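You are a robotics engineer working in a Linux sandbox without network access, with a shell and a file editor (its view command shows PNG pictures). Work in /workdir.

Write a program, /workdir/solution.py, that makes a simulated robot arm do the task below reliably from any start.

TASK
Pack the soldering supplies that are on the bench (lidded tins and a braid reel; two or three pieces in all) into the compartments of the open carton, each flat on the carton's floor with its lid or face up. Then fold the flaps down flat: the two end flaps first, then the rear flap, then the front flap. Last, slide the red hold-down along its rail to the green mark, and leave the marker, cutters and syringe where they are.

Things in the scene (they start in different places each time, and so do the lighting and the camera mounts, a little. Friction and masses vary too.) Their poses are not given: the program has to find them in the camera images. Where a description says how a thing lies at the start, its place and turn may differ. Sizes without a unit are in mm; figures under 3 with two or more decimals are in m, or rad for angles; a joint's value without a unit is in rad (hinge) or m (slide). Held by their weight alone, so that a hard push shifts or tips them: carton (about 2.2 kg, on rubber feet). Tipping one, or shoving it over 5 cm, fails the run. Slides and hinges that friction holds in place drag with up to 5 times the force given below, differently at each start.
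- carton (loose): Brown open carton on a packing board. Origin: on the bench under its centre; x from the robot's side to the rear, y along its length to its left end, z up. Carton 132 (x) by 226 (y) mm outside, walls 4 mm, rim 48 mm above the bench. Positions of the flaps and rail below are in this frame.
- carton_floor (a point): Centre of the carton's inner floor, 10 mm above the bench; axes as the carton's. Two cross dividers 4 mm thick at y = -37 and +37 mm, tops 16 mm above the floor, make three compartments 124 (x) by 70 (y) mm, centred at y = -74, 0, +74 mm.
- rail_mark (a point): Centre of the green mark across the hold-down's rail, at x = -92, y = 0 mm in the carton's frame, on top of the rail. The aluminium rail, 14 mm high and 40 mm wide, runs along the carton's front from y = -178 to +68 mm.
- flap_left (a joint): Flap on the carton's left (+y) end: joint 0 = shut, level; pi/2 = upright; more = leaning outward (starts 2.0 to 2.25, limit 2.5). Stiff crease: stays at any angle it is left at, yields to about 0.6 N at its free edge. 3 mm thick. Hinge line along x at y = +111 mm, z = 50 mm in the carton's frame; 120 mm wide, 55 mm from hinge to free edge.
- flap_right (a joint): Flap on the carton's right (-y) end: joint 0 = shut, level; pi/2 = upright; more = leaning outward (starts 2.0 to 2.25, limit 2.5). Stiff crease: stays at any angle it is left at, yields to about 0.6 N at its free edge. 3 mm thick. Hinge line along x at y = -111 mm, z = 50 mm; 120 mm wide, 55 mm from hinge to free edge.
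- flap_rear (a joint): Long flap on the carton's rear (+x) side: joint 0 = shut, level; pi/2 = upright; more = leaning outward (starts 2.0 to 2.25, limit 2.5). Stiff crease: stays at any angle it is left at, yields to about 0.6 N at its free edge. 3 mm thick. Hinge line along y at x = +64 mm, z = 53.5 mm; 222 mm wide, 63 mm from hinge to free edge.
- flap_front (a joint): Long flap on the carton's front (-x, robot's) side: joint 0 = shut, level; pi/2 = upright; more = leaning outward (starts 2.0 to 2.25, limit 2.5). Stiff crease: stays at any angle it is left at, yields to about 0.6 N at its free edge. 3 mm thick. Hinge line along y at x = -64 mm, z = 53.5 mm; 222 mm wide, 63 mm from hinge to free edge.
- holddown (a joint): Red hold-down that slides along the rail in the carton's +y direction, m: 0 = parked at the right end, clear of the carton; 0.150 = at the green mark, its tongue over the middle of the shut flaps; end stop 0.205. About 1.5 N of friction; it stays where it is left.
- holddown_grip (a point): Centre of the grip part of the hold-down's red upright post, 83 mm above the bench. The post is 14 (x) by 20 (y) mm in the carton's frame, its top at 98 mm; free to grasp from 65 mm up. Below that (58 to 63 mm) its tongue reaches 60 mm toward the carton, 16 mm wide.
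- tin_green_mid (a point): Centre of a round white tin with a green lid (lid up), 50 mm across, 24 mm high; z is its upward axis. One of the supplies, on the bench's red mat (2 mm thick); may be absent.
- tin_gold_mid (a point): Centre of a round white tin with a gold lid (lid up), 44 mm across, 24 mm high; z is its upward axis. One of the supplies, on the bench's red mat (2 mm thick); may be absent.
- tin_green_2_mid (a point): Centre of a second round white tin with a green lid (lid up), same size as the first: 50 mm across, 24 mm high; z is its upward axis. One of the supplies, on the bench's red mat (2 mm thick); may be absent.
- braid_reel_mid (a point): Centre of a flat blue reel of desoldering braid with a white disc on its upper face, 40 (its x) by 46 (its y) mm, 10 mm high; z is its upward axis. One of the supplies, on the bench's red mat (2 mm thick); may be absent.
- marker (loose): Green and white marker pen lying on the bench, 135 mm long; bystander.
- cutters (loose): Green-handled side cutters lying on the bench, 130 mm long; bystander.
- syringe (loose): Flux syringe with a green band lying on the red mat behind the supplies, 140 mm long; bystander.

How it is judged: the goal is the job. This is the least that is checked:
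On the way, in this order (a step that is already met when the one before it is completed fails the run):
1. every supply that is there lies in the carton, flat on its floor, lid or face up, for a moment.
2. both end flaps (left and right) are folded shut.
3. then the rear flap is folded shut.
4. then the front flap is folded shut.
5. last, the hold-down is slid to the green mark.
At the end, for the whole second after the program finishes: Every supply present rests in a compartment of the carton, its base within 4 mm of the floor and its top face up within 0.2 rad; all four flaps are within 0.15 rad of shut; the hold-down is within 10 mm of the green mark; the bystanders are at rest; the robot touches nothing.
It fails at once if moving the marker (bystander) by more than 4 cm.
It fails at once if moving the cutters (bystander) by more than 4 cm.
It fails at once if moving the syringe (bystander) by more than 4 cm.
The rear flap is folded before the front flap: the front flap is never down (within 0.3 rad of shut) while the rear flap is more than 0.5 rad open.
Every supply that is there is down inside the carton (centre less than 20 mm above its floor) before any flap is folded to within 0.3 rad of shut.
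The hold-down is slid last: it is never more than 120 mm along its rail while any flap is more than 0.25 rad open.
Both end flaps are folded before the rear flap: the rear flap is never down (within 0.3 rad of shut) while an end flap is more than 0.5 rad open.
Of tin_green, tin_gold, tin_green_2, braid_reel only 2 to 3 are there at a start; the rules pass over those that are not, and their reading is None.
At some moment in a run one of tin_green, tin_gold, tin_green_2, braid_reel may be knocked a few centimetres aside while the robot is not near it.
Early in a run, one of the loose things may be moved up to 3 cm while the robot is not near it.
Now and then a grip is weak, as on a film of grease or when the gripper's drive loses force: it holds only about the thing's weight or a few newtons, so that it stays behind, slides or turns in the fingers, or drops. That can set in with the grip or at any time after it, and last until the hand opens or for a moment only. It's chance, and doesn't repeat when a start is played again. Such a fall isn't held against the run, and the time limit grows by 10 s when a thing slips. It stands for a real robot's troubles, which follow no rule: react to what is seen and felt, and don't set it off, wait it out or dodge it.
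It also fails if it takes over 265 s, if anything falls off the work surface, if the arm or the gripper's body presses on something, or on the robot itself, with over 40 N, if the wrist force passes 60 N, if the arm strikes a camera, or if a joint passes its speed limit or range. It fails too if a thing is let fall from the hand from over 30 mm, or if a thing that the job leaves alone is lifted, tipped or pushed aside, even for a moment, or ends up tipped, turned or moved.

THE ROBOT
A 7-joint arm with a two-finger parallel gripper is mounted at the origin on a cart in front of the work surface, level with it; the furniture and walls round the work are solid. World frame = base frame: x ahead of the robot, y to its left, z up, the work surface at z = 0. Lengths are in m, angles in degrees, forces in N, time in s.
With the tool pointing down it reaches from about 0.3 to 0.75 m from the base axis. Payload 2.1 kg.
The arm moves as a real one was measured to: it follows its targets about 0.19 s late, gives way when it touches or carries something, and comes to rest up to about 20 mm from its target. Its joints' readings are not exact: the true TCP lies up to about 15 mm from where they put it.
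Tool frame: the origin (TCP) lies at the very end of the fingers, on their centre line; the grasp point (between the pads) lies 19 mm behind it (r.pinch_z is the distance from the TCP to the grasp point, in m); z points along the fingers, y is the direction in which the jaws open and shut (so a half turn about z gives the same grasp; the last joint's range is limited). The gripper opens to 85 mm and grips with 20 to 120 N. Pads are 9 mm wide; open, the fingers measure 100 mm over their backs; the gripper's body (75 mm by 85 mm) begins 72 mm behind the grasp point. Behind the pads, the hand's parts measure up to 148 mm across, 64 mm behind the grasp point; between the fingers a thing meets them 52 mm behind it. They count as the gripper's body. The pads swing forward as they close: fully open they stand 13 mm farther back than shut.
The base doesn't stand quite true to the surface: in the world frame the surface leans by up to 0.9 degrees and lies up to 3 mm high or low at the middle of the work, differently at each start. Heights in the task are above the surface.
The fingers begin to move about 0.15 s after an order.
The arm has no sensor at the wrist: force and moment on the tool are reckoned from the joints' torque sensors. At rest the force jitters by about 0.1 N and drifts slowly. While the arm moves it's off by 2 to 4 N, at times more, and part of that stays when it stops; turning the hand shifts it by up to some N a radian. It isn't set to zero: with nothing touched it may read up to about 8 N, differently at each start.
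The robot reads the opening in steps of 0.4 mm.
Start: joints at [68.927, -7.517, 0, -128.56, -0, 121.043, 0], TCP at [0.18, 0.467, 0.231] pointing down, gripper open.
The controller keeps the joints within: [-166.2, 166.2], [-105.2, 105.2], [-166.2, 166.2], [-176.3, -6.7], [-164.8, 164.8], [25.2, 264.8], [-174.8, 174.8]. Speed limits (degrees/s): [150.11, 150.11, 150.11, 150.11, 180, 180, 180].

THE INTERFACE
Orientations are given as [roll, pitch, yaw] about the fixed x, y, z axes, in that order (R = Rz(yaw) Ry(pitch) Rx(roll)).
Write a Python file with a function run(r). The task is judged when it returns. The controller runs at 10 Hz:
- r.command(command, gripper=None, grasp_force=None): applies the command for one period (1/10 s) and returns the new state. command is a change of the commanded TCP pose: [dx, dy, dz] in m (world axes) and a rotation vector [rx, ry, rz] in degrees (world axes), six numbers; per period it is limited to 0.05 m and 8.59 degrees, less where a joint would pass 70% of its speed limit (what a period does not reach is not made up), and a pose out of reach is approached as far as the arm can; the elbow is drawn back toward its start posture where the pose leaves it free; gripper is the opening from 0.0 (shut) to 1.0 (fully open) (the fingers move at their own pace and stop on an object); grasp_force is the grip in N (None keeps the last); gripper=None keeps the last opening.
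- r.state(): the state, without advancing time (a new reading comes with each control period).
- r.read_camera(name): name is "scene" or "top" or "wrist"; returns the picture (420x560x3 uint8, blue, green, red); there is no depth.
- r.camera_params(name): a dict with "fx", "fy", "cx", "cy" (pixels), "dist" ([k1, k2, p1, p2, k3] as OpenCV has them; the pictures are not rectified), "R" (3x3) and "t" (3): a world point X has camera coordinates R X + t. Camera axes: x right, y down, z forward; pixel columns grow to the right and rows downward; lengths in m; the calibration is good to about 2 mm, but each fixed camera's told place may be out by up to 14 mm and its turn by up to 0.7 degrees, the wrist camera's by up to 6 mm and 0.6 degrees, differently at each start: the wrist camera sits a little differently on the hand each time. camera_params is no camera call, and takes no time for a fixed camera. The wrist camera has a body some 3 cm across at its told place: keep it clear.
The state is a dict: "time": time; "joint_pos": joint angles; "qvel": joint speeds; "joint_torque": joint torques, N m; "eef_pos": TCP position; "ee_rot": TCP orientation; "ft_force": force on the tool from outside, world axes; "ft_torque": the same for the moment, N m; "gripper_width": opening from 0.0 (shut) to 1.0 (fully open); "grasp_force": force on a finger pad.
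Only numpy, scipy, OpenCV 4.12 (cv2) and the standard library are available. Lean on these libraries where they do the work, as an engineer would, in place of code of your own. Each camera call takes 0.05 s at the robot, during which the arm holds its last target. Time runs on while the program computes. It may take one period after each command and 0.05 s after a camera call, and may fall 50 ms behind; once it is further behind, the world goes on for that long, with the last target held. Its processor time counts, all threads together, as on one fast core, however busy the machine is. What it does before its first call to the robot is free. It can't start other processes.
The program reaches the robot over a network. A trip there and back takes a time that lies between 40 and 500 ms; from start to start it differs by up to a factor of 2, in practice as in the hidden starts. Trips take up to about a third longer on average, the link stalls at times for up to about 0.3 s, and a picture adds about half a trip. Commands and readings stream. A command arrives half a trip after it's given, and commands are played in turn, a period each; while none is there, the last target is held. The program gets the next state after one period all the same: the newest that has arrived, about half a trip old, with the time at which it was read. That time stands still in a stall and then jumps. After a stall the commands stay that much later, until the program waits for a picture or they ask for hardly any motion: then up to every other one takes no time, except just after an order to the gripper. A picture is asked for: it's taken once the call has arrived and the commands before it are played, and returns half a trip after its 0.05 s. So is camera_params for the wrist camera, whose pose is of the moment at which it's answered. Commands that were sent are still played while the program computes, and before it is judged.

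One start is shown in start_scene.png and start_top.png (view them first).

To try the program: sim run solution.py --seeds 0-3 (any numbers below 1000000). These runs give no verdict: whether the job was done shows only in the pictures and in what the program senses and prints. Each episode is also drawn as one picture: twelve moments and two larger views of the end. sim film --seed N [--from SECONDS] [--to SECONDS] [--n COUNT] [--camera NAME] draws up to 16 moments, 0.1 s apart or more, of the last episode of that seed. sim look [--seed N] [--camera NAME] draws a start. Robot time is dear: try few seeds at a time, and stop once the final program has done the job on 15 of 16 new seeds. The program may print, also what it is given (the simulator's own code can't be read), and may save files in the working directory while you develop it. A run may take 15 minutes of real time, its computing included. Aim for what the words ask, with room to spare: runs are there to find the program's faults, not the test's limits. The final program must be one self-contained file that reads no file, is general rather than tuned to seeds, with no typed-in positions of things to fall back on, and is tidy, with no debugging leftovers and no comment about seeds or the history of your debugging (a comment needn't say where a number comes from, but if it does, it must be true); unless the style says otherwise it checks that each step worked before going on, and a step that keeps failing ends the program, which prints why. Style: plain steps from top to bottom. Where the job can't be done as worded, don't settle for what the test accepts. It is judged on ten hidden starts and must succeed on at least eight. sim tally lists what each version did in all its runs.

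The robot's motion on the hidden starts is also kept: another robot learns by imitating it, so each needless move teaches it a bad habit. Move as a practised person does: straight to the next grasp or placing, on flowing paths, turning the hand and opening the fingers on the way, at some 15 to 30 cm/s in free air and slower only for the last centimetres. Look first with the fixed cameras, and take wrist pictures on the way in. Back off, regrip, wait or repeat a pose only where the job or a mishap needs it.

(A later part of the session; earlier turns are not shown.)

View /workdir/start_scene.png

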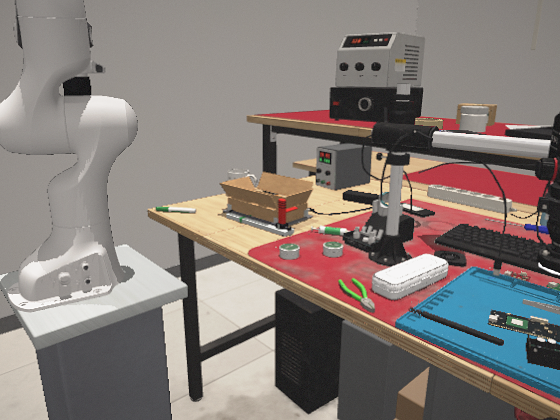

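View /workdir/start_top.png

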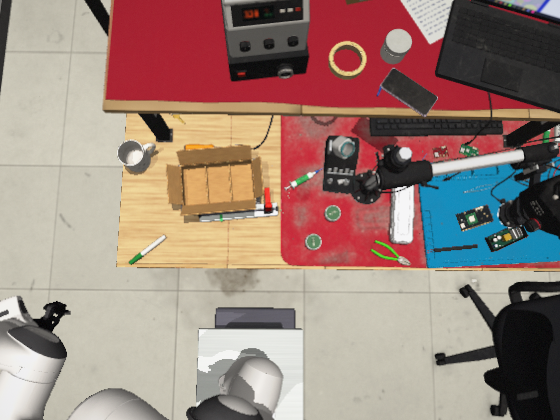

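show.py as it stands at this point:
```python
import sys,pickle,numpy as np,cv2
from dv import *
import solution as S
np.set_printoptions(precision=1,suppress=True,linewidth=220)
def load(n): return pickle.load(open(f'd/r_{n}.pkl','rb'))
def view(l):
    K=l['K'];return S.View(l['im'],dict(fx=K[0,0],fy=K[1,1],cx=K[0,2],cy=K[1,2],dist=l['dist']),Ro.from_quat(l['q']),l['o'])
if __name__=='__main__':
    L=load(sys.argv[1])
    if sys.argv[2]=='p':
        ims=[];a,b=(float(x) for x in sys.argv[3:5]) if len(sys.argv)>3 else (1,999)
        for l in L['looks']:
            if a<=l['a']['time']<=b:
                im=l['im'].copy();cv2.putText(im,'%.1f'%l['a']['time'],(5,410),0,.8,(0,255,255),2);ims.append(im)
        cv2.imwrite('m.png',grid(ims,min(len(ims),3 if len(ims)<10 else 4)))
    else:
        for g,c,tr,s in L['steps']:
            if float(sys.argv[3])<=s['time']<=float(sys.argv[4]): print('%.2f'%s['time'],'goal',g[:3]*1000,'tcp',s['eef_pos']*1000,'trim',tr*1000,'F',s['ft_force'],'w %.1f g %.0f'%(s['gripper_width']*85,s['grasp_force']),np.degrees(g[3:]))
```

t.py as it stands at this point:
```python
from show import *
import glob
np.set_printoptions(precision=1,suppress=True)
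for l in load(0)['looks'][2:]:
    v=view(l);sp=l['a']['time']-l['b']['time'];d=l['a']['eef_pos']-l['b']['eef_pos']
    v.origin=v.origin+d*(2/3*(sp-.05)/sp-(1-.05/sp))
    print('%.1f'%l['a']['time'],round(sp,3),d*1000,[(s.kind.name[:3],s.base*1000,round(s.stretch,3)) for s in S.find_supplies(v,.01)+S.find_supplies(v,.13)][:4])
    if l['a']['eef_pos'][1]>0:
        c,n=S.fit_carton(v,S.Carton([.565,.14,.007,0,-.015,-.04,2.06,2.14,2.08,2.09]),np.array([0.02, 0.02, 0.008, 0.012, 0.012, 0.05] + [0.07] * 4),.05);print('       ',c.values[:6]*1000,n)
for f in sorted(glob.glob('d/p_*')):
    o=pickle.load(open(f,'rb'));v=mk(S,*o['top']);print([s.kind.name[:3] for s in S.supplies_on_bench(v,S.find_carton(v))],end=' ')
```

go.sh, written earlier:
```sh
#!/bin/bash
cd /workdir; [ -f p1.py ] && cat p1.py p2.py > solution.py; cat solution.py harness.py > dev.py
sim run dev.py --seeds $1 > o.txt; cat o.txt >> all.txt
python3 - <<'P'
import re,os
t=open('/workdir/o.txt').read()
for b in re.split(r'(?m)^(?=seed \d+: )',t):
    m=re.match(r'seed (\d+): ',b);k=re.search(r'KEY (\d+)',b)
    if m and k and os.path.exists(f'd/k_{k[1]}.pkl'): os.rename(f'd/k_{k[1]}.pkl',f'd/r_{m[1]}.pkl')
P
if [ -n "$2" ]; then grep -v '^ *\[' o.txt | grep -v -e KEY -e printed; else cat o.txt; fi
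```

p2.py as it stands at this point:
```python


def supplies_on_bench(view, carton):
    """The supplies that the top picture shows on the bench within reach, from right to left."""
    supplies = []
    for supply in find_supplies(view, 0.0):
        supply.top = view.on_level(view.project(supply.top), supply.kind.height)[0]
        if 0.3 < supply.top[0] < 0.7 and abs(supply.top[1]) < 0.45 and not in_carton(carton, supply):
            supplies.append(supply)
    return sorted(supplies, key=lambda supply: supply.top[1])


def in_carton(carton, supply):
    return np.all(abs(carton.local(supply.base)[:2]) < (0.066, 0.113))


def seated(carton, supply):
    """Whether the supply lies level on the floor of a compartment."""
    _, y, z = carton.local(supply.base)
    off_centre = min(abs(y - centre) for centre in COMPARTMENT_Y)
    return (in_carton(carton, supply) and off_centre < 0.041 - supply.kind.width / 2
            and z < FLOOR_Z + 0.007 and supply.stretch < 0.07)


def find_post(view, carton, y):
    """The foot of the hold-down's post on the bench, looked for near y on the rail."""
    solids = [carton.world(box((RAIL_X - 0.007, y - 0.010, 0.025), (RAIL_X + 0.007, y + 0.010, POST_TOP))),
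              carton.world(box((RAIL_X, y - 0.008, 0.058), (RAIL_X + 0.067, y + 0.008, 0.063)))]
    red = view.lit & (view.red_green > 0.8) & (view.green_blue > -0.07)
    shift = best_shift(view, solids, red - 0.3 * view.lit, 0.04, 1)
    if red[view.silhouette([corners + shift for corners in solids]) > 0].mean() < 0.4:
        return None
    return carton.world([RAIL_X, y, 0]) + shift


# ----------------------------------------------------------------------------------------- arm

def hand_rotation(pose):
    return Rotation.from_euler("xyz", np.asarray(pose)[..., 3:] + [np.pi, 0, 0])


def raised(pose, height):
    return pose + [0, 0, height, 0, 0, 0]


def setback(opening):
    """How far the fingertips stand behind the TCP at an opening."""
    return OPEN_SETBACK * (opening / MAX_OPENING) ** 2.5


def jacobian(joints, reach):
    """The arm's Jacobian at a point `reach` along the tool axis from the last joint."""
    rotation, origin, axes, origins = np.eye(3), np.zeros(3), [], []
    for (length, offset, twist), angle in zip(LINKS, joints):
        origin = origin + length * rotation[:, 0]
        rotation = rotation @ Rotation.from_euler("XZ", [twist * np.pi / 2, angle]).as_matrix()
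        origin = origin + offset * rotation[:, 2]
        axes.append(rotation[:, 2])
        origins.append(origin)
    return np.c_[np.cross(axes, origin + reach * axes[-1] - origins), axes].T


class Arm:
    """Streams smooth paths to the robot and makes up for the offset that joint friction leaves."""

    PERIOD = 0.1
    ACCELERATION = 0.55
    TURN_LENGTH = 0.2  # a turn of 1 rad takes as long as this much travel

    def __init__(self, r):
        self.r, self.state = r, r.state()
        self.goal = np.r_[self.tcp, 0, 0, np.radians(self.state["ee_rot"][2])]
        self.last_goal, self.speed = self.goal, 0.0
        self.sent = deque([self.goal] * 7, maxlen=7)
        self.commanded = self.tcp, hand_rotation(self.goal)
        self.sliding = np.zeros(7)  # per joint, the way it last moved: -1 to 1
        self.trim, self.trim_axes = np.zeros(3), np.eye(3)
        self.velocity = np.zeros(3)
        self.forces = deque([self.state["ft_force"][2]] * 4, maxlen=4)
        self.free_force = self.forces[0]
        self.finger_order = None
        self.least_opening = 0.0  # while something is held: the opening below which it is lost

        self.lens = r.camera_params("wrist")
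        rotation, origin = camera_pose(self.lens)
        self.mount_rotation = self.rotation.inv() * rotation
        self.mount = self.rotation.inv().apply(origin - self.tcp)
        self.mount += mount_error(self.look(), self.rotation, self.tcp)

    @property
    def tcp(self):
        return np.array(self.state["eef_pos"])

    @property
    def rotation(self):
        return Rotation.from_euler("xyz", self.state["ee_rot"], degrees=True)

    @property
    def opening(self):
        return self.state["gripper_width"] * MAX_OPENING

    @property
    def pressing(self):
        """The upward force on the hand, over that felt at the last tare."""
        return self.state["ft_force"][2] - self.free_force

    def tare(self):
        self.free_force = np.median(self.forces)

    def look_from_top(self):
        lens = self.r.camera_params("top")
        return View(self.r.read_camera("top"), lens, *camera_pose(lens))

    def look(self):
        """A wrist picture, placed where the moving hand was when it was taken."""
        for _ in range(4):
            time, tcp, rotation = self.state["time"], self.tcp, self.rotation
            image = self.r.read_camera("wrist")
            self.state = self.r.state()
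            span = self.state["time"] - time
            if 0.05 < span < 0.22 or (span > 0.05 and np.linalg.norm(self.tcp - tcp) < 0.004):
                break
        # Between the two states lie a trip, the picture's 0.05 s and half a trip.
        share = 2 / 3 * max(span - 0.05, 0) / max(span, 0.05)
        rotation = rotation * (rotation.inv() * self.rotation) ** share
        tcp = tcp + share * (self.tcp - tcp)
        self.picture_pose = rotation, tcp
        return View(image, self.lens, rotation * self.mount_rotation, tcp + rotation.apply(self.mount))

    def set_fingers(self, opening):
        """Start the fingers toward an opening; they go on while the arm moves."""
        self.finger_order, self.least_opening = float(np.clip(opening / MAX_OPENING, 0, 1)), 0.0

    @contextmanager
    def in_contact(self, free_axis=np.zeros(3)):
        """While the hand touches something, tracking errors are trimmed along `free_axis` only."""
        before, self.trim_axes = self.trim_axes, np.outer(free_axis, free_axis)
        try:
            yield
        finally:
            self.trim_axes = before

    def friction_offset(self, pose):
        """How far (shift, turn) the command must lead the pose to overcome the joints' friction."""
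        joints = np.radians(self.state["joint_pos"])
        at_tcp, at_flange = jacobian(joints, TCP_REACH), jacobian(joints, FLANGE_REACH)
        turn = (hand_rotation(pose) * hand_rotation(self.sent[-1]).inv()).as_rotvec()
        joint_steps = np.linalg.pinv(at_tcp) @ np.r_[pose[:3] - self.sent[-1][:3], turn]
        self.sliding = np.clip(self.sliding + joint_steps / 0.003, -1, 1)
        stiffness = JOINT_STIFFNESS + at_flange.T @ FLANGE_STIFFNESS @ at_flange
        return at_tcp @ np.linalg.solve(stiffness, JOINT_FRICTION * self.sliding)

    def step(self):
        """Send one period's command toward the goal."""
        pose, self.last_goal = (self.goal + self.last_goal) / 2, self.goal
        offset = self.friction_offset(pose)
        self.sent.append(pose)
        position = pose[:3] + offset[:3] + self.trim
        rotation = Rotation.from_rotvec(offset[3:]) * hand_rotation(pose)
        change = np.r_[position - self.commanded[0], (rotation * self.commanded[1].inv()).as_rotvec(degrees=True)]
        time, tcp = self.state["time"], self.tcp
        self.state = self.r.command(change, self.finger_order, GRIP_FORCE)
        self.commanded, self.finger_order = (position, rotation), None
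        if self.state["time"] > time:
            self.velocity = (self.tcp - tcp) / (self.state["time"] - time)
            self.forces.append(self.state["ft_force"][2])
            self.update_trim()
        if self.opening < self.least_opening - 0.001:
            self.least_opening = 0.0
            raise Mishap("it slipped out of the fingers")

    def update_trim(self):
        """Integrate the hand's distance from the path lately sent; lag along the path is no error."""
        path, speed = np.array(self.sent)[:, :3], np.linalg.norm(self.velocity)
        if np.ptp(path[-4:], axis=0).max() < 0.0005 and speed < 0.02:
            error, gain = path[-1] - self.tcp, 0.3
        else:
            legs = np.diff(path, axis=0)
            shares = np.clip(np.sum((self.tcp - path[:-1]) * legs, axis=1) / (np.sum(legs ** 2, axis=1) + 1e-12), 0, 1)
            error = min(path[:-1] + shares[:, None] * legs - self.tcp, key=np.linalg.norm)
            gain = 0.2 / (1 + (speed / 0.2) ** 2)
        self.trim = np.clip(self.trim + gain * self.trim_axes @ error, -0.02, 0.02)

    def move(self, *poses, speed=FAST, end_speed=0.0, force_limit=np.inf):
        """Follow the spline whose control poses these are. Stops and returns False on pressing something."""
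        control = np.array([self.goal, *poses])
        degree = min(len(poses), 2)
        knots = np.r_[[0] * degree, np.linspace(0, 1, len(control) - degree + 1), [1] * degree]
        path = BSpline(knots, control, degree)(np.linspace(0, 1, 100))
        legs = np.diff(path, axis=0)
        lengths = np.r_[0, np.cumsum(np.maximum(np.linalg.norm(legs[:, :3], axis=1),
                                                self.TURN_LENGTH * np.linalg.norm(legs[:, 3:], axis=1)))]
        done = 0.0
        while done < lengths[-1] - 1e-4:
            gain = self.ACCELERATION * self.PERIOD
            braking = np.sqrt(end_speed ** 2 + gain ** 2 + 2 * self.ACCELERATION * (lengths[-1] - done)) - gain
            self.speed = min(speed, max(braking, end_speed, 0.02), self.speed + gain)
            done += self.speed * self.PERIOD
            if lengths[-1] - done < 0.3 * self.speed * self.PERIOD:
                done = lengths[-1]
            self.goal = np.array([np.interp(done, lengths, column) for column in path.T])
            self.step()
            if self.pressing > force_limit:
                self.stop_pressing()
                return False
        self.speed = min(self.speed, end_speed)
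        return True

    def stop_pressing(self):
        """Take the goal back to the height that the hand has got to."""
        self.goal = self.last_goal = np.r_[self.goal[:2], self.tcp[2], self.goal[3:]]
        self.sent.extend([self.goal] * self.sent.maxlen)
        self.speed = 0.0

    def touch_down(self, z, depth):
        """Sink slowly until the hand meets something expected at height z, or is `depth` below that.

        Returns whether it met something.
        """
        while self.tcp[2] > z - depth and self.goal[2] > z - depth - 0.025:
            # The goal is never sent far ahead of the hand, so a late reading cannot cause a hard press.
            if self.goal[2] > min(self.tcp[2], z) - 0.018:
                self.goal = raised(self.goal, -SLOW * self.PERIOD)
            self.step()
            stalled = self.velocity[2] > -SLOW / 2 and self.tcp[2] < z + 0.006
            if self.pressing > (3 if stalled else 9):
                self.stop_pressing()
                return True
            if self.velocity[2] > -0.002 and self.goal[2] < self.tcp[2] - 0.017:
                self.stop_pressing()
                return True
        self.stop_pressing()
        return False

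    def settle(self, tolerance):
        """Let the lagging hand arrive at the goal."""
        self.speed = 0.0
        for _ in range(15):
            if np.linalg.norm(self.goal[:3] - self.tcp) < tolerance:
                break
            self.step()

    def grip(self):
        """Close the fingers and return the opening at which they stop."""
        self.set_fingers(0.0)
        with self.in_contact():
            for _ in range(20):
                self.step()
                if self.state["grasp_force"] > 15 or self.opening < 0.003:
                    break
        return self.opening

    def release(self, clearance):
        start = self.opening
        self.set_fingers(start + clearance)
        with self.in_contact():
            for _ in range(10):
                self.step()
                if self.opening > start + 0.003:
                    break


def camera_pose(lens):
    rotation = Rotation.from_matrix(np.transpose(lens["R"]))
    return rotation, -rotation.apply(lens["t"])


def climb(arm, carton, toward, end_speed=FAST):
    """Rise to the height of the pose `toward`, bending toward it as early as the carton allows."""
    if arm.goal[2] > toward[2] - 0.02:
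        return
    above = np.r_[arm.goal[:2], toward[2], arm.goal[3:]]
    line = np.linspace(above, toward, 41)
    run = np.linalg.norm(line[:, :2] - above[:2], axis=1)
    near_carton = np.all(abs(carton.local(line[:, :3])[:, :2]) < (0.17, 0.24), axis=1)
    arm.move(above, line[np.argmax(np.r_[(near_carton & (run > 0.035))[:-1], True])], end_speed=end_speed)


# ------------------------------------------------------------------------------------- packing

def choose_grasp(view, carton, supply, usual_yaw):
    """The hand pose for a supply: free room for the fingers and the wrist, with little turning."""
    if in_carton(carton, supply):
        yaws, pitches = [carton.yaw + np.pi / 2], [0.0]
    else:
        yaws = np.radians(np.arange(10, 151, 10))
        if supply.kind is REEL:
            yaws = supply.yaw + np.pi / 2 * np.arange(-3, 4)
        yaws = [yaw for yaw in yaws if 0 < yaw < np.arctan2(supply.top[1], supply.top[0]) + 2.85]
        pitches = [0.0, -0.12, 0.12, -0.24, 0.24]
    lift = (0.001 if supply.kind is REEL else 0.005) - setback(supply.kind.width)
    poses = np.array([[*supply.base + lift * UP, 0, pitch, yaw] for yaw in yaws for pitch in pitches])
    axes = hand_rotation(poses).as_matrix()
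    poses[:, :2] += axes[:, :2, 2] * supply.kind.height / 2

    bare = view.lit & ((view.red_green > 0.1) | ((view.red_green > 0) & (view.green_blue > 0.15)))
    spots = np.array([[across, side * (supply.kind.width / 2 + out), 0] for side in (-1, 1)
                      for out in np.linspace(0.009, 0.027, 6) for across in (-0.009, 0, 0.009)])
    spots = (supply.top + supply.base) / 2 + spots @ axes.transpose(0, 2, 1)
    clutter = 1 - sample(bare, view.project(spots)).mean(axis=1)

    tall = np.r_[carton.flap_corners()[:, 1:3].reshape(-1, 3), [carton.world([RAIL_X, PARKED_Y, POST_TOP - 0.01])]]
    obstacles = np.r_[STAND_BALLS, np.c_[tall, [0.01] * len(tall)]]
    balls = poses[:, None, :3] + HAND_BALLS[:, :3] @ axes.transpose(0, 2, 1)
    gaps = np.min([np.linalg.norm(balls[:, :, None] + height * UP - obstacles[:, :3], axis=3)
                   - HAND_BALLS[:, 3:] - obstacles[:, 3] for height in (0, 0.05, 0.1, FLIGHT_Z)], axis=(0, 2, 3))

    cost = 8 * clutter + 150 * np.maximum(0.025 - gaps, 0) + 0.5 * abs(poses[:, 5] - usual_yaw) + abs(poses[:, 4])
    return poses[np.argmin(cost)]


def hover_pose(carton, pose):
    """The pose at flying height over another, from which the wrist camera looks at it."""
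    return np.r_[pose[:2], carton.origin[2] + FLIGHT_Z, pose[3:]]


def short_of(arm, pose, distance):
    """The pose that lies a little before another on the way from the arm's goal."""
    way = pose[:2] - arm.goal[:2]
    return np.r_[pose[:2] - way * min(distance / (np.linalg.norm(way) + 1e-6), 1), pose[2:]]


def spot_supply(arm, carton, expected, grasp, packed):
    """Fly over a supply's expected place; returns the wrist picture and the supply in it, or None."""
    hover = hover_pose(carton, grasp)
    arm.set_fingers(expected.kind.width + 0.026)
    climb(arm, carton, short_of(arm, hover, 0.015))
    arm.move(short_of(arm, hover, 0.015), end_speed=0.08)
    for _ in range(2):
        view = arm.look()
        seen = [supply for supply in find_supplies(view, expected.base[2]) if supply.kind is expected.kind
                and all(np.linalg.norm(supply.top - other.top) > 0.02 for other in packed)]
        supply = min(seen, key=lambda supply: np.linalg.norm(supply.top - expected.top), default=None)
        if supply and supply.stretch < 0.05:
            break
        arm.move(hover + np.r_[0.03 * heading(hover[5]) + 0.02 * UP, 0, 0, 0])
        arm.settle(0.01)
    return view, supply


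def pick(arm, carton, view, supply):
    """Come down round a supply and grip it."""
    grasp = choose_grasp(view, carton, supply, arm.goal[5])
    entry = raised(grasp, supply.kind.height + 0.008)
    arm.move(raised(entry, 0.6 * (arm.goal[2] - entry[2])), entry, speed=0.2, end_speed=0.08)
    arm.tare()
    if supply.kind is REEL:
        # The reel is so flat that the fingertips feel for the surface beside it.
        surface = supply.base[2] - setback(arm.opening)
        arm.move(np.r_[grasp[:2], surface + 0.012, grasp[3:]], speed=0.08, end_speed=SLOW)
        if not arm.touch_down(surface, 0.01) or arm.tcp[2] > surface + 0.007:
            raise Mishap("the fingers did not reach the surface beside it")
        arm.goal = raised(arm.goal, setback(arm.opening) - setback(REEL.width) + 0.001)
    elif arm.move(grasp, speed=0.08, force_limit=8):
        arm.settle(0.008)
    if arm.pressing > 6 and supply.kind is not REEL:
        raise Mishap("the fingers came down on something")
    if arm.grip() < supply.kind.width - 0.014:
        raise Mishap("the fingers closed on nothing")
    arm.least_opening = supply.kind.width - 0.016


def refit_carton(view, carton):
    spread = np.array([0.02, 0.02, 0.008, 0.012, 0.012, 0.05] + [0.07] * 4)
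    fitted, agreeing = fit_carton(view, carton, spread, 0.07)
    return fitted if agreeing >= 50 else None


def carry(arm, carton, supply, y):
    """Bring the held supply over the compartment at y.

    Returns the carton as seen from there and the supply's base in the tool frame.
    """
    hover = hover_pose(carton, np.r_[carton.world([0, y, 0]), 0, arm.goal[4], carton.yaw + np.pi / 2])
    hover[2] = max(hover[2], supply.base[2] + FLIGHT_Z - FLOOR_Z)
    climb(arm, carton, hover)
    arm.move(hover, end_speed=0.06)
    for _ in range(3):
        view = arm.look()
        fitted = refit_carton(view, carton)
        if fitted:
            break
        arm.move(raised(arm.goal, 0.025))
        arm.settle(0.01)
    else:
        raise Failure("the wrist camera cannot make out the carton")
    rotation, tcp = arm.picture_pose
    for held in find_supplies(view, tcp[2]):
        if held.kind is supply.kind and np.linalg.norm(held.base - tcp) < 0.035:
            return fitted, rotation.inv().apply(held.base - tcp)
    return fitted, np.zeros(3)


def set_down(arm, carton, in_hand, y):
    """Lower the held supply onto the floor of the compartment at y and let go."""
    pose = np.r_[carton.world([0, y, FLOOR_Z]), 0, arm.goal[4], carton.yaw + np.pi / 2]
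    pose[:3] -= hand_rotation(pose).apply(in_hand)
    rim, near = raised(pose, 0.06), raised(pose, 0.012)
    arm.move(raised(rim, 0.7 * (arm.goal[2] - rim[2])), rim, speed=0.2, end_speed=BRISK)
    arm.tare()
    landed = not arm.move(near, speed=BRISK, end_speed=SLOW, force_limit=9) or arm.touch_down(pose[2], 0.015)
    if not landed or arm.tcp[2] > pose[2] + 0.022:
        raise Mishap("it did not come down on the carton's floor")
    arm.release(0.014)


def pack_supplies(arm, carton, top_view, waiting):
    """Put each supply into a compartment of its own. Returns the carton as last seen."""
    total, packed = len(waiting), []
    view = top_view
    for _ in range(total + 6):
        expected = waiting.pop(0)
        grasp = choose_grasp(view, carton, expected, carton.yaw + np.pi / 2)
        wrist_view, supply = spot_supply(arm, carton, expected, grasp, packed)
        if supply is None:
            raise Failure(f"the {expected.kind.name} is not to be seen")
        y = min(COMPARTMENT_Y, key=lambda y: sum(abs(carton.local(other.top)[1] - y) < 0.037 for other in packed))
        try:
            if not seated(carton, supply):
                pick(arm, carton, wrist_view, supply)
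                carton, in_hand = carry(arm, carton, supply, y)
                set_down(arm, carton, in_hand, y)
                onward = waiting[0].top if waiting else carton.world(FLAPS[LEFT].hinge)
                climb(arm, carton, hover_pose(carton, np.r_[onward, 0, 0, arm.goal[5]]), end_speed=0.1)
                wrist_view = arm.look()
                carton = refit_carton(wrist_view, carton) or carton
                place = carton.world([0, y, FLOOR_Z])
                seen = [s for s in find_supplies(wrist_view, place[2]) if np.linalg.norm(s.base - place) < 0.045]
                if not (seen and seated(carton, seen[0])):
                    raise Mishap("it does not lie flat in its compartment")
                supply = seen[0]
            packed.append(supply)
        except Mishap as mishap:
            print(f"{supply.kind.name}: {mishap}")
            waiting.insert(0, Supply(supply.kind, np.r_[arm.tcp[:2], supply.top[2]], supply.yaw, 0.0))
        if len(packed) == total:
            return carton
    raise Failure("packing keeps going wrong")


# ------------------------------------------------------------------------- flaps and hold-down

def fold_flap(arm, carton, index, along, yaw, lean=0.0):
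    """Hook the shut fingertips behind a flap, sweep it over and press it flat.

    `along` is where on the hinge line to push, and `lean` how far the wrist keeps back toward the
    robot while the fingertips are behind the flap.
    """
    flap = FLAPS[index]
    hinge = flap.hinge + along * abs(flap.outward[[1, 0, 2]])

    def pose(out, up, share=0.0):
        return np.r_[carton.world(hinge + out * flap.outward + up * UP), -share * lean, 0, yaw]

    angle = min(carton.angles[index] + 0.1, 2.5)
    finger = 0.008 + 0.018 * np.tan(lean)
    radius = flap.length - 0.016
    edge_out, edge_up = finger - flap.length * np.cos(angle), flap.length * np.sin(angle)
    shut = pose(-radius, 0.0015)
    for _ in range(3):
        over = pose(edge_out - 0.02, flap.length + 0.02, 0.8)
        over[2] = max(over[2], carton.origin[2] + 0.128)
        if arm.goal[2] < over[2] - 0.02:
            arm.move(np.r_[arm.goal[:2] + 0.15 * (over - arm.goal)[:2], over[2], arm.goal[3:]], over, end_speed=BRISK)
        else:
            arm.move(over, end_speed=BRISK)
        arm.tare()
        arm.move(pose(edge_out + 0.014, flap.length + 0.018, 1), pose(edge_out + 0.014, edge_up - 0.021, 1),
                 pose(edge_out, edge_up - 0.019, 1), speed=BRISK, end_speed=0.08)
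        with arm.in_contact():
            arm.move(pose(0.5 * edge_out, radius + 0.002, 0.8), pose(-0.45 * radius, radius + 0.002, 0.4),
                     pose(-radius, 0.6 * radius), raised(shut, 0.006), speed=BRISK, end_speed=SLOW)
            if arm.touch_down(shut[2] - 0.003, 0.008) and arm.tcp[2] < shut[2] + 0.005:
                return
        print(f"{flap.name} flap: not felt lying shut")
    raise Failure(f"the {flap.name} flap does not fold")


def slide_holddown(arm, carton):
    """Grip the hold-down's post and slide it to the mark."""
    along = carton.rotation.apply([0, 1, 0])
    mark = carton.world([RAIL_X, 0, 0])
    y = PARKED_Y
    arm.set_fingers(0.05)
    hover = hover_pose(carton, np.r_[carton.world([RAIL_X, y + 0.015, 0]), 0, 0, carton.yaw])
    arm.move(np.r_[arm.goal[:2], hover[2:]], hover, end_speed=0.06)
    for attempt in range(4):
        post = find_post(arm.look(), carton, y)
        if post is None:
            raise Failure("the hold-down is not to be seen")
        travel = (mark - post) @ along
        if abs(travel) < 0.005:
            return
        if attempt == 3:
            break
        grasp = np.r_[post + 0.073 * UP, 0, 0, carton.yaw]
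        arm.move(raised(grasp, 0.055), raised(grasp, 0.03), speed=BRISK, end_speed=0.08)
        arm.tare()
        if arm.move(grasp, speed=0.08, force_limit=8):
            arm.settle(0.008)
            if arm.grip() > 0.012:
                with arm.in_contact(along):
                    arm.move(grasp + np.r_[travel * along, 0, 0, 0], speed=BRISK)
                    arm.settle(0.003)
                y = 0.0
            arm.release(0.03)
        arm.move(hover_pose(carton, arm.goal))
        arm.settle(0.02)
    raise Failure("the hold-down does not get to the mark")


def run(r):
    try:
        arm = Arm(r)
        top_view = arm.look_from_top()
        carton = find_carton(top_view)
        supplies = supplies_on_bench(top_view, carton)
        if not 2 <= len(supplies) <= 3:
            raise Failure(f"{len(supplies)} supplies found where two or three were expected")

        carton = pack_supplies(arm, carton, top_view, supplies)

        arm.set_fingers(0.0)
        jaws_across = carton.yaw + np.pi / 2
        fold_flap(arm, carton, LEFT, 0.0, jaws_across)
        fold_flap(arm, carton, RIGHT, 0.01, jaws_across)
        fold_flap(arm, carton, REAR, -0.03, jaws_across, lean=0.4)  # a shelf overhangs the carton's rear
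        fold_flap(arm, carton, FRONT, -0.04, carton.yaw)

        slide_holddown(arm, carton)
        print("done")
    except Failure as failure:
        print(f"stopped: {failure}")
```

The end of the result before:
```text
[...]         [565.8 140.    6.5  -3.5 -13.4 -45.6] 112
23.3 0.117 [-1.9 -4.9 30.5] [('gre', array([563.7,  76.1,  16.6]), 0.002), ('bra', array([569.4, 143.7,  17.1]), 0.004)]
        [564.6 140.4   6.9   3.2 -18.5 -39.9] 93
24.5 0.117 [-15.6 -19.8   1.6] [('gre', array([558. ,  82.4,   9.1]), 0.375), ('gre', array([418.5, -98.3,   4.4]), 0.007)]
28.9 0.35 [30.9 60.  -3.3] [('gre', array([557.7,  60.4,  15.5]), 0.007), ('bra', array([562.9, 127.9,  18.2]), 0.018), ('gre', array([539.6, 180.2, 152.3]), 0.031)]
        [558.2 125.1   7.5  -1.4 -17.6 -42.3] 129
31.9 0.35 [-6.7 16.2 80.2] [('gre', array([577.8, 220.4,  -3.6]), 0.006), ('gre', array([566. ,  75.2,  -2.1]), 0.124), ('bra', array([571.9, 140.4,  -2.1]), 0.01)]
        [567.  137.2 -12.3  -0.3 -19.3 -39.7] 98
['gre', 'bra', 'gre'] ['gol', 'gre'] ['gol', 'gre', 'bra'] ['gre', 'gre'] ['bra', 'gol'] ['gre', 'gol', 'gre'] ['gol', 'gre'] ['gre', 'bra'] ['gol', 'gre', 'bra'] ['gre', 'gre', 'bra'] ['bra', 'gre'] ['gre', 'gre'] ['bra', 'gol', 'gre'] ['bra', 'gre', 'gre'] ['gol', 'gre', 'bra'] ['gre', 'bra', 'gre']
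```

```bash
cd /workdir; sed -i 's/lift = (0.001 if supply.kind is REEL else 0.005)/lift = (0.001 if supply.kind is REEL else 0.008)/' p2.py; ./go.sh 1-2
```

```text
seed 1: ran (5.79 s)
  peaks (forces smoothed over 0.04 s; joint_speed as a share of its limit): {'wrist_N': 1.15, 'joint_speed': 0.27}
  printed:
      [0.1] fit_carton [550.0, 151.0, -0.7, 0.0, 0.1, 18.6] [2.04 2.13 2.01 1.97] n=145
      [0.1] choose_grasp [463.6, -334.3, 5.5] [ 0. 14. 90.]
      [3.9] find_supplies [('gre', [453.9, -264.4, -1.2], 0.01)]
      [4.5] find_supplies [('gre', [453.3, -265.8, -0.8], 0.01)]
    stopped: the gold tin is not to be seen
    KEY 57732767
seed 2: ran (8.62 s)
  peaks (forces smoothed over 0.04 s; joint_speed as a share of its limit): {'wrist_N': 18.87, 'joint_speed': 0.29}
  printed:
      [0.1] fit_carton [563.3, 186.6, 0.1, 0.1, 0.0, -75.0] [2.1  2.16 2.15 2.1 ] n=165
      [0.1] choose_grasp [493.3, -306.2, 5.5] [  0.  14. 100.]
      [3.8] find_supplies [('gre', [472.6, -158.9, -8.6], 0.248), ('gol', [481.5, -317.1, -9.9], 0.038)]
      [3.8] choose_grasp [482.0, -319.9, -4.5] [  0.  14. 100.]
      [5.5] pick tcp [493.2, -316.6, 1.8] w 41.5
    gold tin: it slipped out of the fingers
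      [6.2] choose_grasp [484.5, -313.3, -4.5] [  0.  14. 100.]
      [6.6] find_supplies []
      [7.3] find_supplies []
    stopped: the gold tin is not to be seen
    KEY 57352142
seed 1 drawn, picture: /workdir/pics/film_37_1.png
seed 2 drawn, picture: /workdir/pics/film_37_2.png
2 run
```

```bash
cd /workdir; python3 show.py 2 s 3 7; cat > t.py <<'E'
from show import *
np.set_printoptions(precision=2)
ims=[]
for n in (1,2):
  for l in load(n)['looks'][2:]:
    v=view(l);ims.append(v.image)
    m=(v.green_blue>.4)&(v.green_blue-v.red_green>.3)&v.lit
    for c in S.blobs(m,200):
        k=np.zeros(m.shape,'u1');cv2.drawContours(k,[c],0,1,-1);k=(k>0)&m
        print(n,cv2.contourArea(c),np.percentile(v.red_green[k],[10,50,90]),np.percentile(v.green_blue[k],[10,50,90]))
cv2.imwrite('m.png',grid(ims,3))
E
python3 t.py
```

View /workdir/m.png

```text
3.05 goal [ 442.6 -181.5  153. ] tcp [ 415.7 -107.   159.9] trim [0.3 0.  0.9] F [-0.3 -0.4 -2.3] w 69.9 g 0 [ 0.  11.7 95.5]
3.15 goal [ 452.7 -206.4  150.1] tcp [ 425.4 -134.   157.4] trim [ 0.2 -0.   0.9] F [ 1.2  0.5 -1.6] w 69.9 g 0 [ 0.  12.2 96.5]
3.25 goal [ 462.8 -231.3  147.2] tcp [ 434.6 -160.4  155.2] trim [ 0.1 -0.1  0.9] F [ 0.5  0.1 -1.4] w 69.9 g 0 [ 0.  12.6 97.5]
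3.35 goal [ 471.5 -252.7  144.7] tcp [ 443.4 -184.4  152.7] trim [ 0.2 -0.   0.9] F [ 1.5  0.1 -1. ] w 69.9 g 0 [ 0.  13.  98.4]
3.45 goal [ 478.4 -269.5  142.8] tcp [ 452.6 -207.   150. ] trim [ 0.2 -0.   0.9] F [ 0.6  1.1 -1.9] w 69.9 g 0 [ 0.  13.3 99.1]
3.55 goal [ 483.5 -282.1  141.3] tcp [ 462.  -230.1  147.5] trim [ 0.2 -0.   0.9] F [ 0.6 -0.3 -0.9] w 69.9 g 0 [ 0.  13.6 99.6]
3.65 goal [ 487.6 -292.3  140.1] tcp [ 470.  -252.   144.8] trim [0.3 0.  0.9] F [ 0.6 -0.1 -0.9] w 69.9 g 0 [  0.   13.8 100. ]
3.87 goal [ 486.3 -298.8  128.4] tcp [ 481.3 -285.9  139.1] trim [0.8 0.2 1.2] F [-0.2  0.1 -0.2] w 69.9 g 0 [  0.   13.8 100. ]
3.97 goal [ 484.8 -306.4  111. ] tcp [ 484.  -291.4  136.6] trim [1.2 0.1 1.3] F [-0.2  1.  -0.1] w 69.9 g 0 [  0.   13.8 100. ]
4.07 goal [ 483.5 -312.4   92. ] tcp [ 486.6 -294.7  132.2] trim [ 1.2 -0.1  1.5] F [1.2 0.9 0.7] w 69.9 g 0 [  0.   13.8 100. ]
4.17 goal [ 482.7 -316.4   72.4] tcp [ 487.1 -299.2  122.6] trim [ 1.  -0.4  1.6] F [0.1 0.3 1.3] w 69.9 g 0 [  0.   13.8 100. ]
4.27 goal [ 482.2 -318.8   53.8] tcp [ 485.3 -305.   107.5] trim [ 0.9 -0.6  1.7] F [1.1 0.4 0.5] w 69.9 g 0 [  0.   13.8 100. ]
4.37 goal [ 482.  -319.6   39.7] tcp [ 482.9 -310.7   88.7] trim [ 1.  -0.8  1.7] F [1.9 0.2 0.4] w 69.9 g 0 [  0.   13.8 100. ]
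4.47 goal [ 482.  -319.9   27.5] tcp [ 481.  -315.    68.6] trim [ 1.2 -1.   1.8] F [1.9 1.4 0.1] w 69.9 g 0 [  0.   13.8 100. ]
4.57 goal [ 482.  -319.9   19.5] tcp [ 479.6 -317.3   49.6] trim [ 1.4 -1.1  1.8] F [1.5 1.5 0.5] w 69.9 g 0 [  0.   13.8 100. ]
4.67 goal [ 482.  -319.9   11.5] tcp [ 478.3 -317.8   33.3] trim [ 1.9 -1.4  1.8] F [ 1.   0.7 -0.5] w 69.9 g 0 [  0.   13.8 100. ]
4.77 goal [ 482.  -319.9    3.5] tcp [ 477.2 -317.6   20.8] trim [ 2.6 -1.7  1.8] F [ 1.8  0.6 -1.5] w 69.9 g 0 [  0.   13.8 100. ]
4.87 goal [ 482.  -319.9   -1.8] tcp [ 476.5 -317.3   11.8] trim [ 3.5 -2.1  1.8] F [ 1.8  0.5 -1. ] w 69.9 g 0 [  0.   13.8 100. ]
4.97 goal [ 482.  -319.9   -4.5] tcp [ 476.6 -317.5    5.1] trim [ 4.5 -2.5  1.8] F [ 1.2  0.3 -0.8] w 69.9 g 0 [  0.   13.8 100. ]
5.07 goal [ 482.  -319.9   -4.5] tcp [ 478.2 -318.8   -0.1] trim [ 5.2 -2.7  1.8] F [ 0.9  0.7 -1.3] w 69.9 g 0 [  0.   13.8 100. ]
5.17 goal [ 482.  -319.9   -4.5] tcp [ 480.5 -320.2   -3.9] trim [ 5.2 -2.7  1.8] F [-10.6   8.2  19.2] w 69.9 g 11 [  0.   13.8 100. ]
5.27 goal [ 482.  -319.9   -4.5] tcp [ 480.4 -320.1   -3.8] trim [ 5.2 -2.7  1.8] F [-7.8  9.1 15.5] w 69.5 g 9 [  0.   13.8 100. ]
5.37 goal [ 482.  -319.9   -4.5] tcp [ 486.7 -318.2   -0.7] trim [ 5.2 -2.7  1.8] F [-2.1  6.3  8.4] w 55.3 g 4 [  0.   13.8 100. ]
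5.47 goal [ 482.  -319.9   -4.5] tcp [ 493.2 -316.6    1.8] trim [ 5.2 -2.7  1.8] F [-5.3  2.9  5.6] w 41.5 g 50 [  0.   13.8 100. ]
5.57 goal [ 482.  -319.8    1. ] tcp [ 493.6 -316.9    1.7] trim [ 2.9 -3.3  1.1] F [-4.6  7.2 12. ] w 41.5 g 51 [  0.   13.8 100. ]
5.67 goal [ 482.2 -318.9   12. ] tcp [ 493.4 -317.4    1.9] trim [ 0.6 -3.8  1.1] F [0.2 1.1 2.1] w 41.5 g 47 [  0.   13.8 100. ]
5.77 goal [ 482.7 -316.    28.2] tcp [ 490.3 -319.3    1.8] trim [-1.  -3.8  1.2] F [0.6 0.1 0.3] w 43.0 g 4 [ 0.  13.8 99.9]
5.87 goal [ 484.  -308.5   48.8] tcp [ 485.9 -320.3    3.8] trim [-1.7 -3.7  1.2] F [ 0.2 -0.2 -1.6] w 43.4 g 2 [ 0.  13.8 99.6]
5.97 goal [ 486.6 -293.9   71.3] tcp [ 482.7 -320.1   11. ] trim [-1.8 -3.5  1.1] F [-0.6  0.8 -2.6] w 43.4 g 1 [ 0.  13.8 99.1]
6.07 goal [ 489.9 -274.5   89.7] tcp [ 482.  -318.    25.7] trim [-1.7 -3.2  1.1] F [-0.7 -0.1 -3.2] w 42.3 g 1 [ 0.  13.8 98.5]
6.17 goal [ 493.9 -252.   104.1] tcp [ 484.1 -310.4   46.7] trim [-1.7 -3.   1. ] F [-0.  -0.9 -2.6] w 18.8 g 0 [ 0.  13.8 97.8]
6.27 goal [ 492.5 -260.9  128.8] tcp [ 488.  -295.6   70.1] trim [-1.8 -2.9  0.9] F [ 1.2 -2.5 -2.8] w 0.4 g 0 [ 0.  13.8 98.2]
6.37 goal [ 488.8 -285.1  139.3] tcp [ 492.  -276.    91.9] trim [-2.  -2.7  0.7] F [ 0.9 -0.4 -3.1] w 0.4 g 0 [ 0.  13.8 99.4]
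6.47 goal [ 486.8 -298.4  140.1] tcp [ 494.4 -261.5  111.4] trim [-2.1 -2.5  0.6] F [-0.5  3.1 -2.8] w 14.6 g 0 [  0.   13.8 100. ]
6.69 goal [ 483.3 -291.5  149.6] tcp [ 489.  -283.7  141.5] trim [-2.1 -2.6  0.2] F [-0.1 -0.2 -1.8] w 48.0 g 0 [  0.   13.8 100. ]
6.79 goal [ 481.  -287.   155.7] tcp [ 484.2 -294.4  143.6] trim [-1.9 -2.7  0.3] F [ 1.   0.2 -2.7] w 63.0 g 0 [  0.   13.8 100. ]
6.89 goal [ 479.8 -284.6  158.9] tcp [ 481.5 -298.   144. ] trim [-1.2 -2.1  0.5] F [ 1.8 -0.1 -2.2] w 69.9 g 0 [  0.   13.8 100. ]
6.99 goal [ 479.3 -283.7  160.1] tcp [ 479.6 -294.8  146. ] trim [-0.3 -1.8  0.6] F [ 1.  -0.4 -2.2] w 69.9 g 0 [  0.   13.8 100. ]
1 852.5 [0.13 0.14 0.15] [0.51 0.62 0.64]
1 1407.5 [-0.48 -0.46 -0.06] [0.6  0.74 0.8 ]
1 794.5 [0.13 0.15 0.15] [0.52 0.63 0.65]
1 1274.0 [-0.48 -0.46 -0.09] [0.6  0.74 0.8 ]
2 225.0 [-0.71 -0.64 -0.6 ] [0.41 0.43 0.47]
2 786.5 [0.11 0.13 0.14] [0.5  0.64 0.67]
2 1348.5 [-0.67 -0.62 -0.12] [0.66 0.82 0.88]
2 1178.5 [0.1  0.11 0.13] [0.5  0.58 0.64]
2 1527.5 [-0.67 -0.59 -0.2 ] [0.66 0.78 0.88]
2 741.0 [0.1  0.11 0.11] [0.48 0.6  0.62]
2 1234.0 [-0.68 -0.62 -0.18] [0.66 0.82 0.9 ]
```

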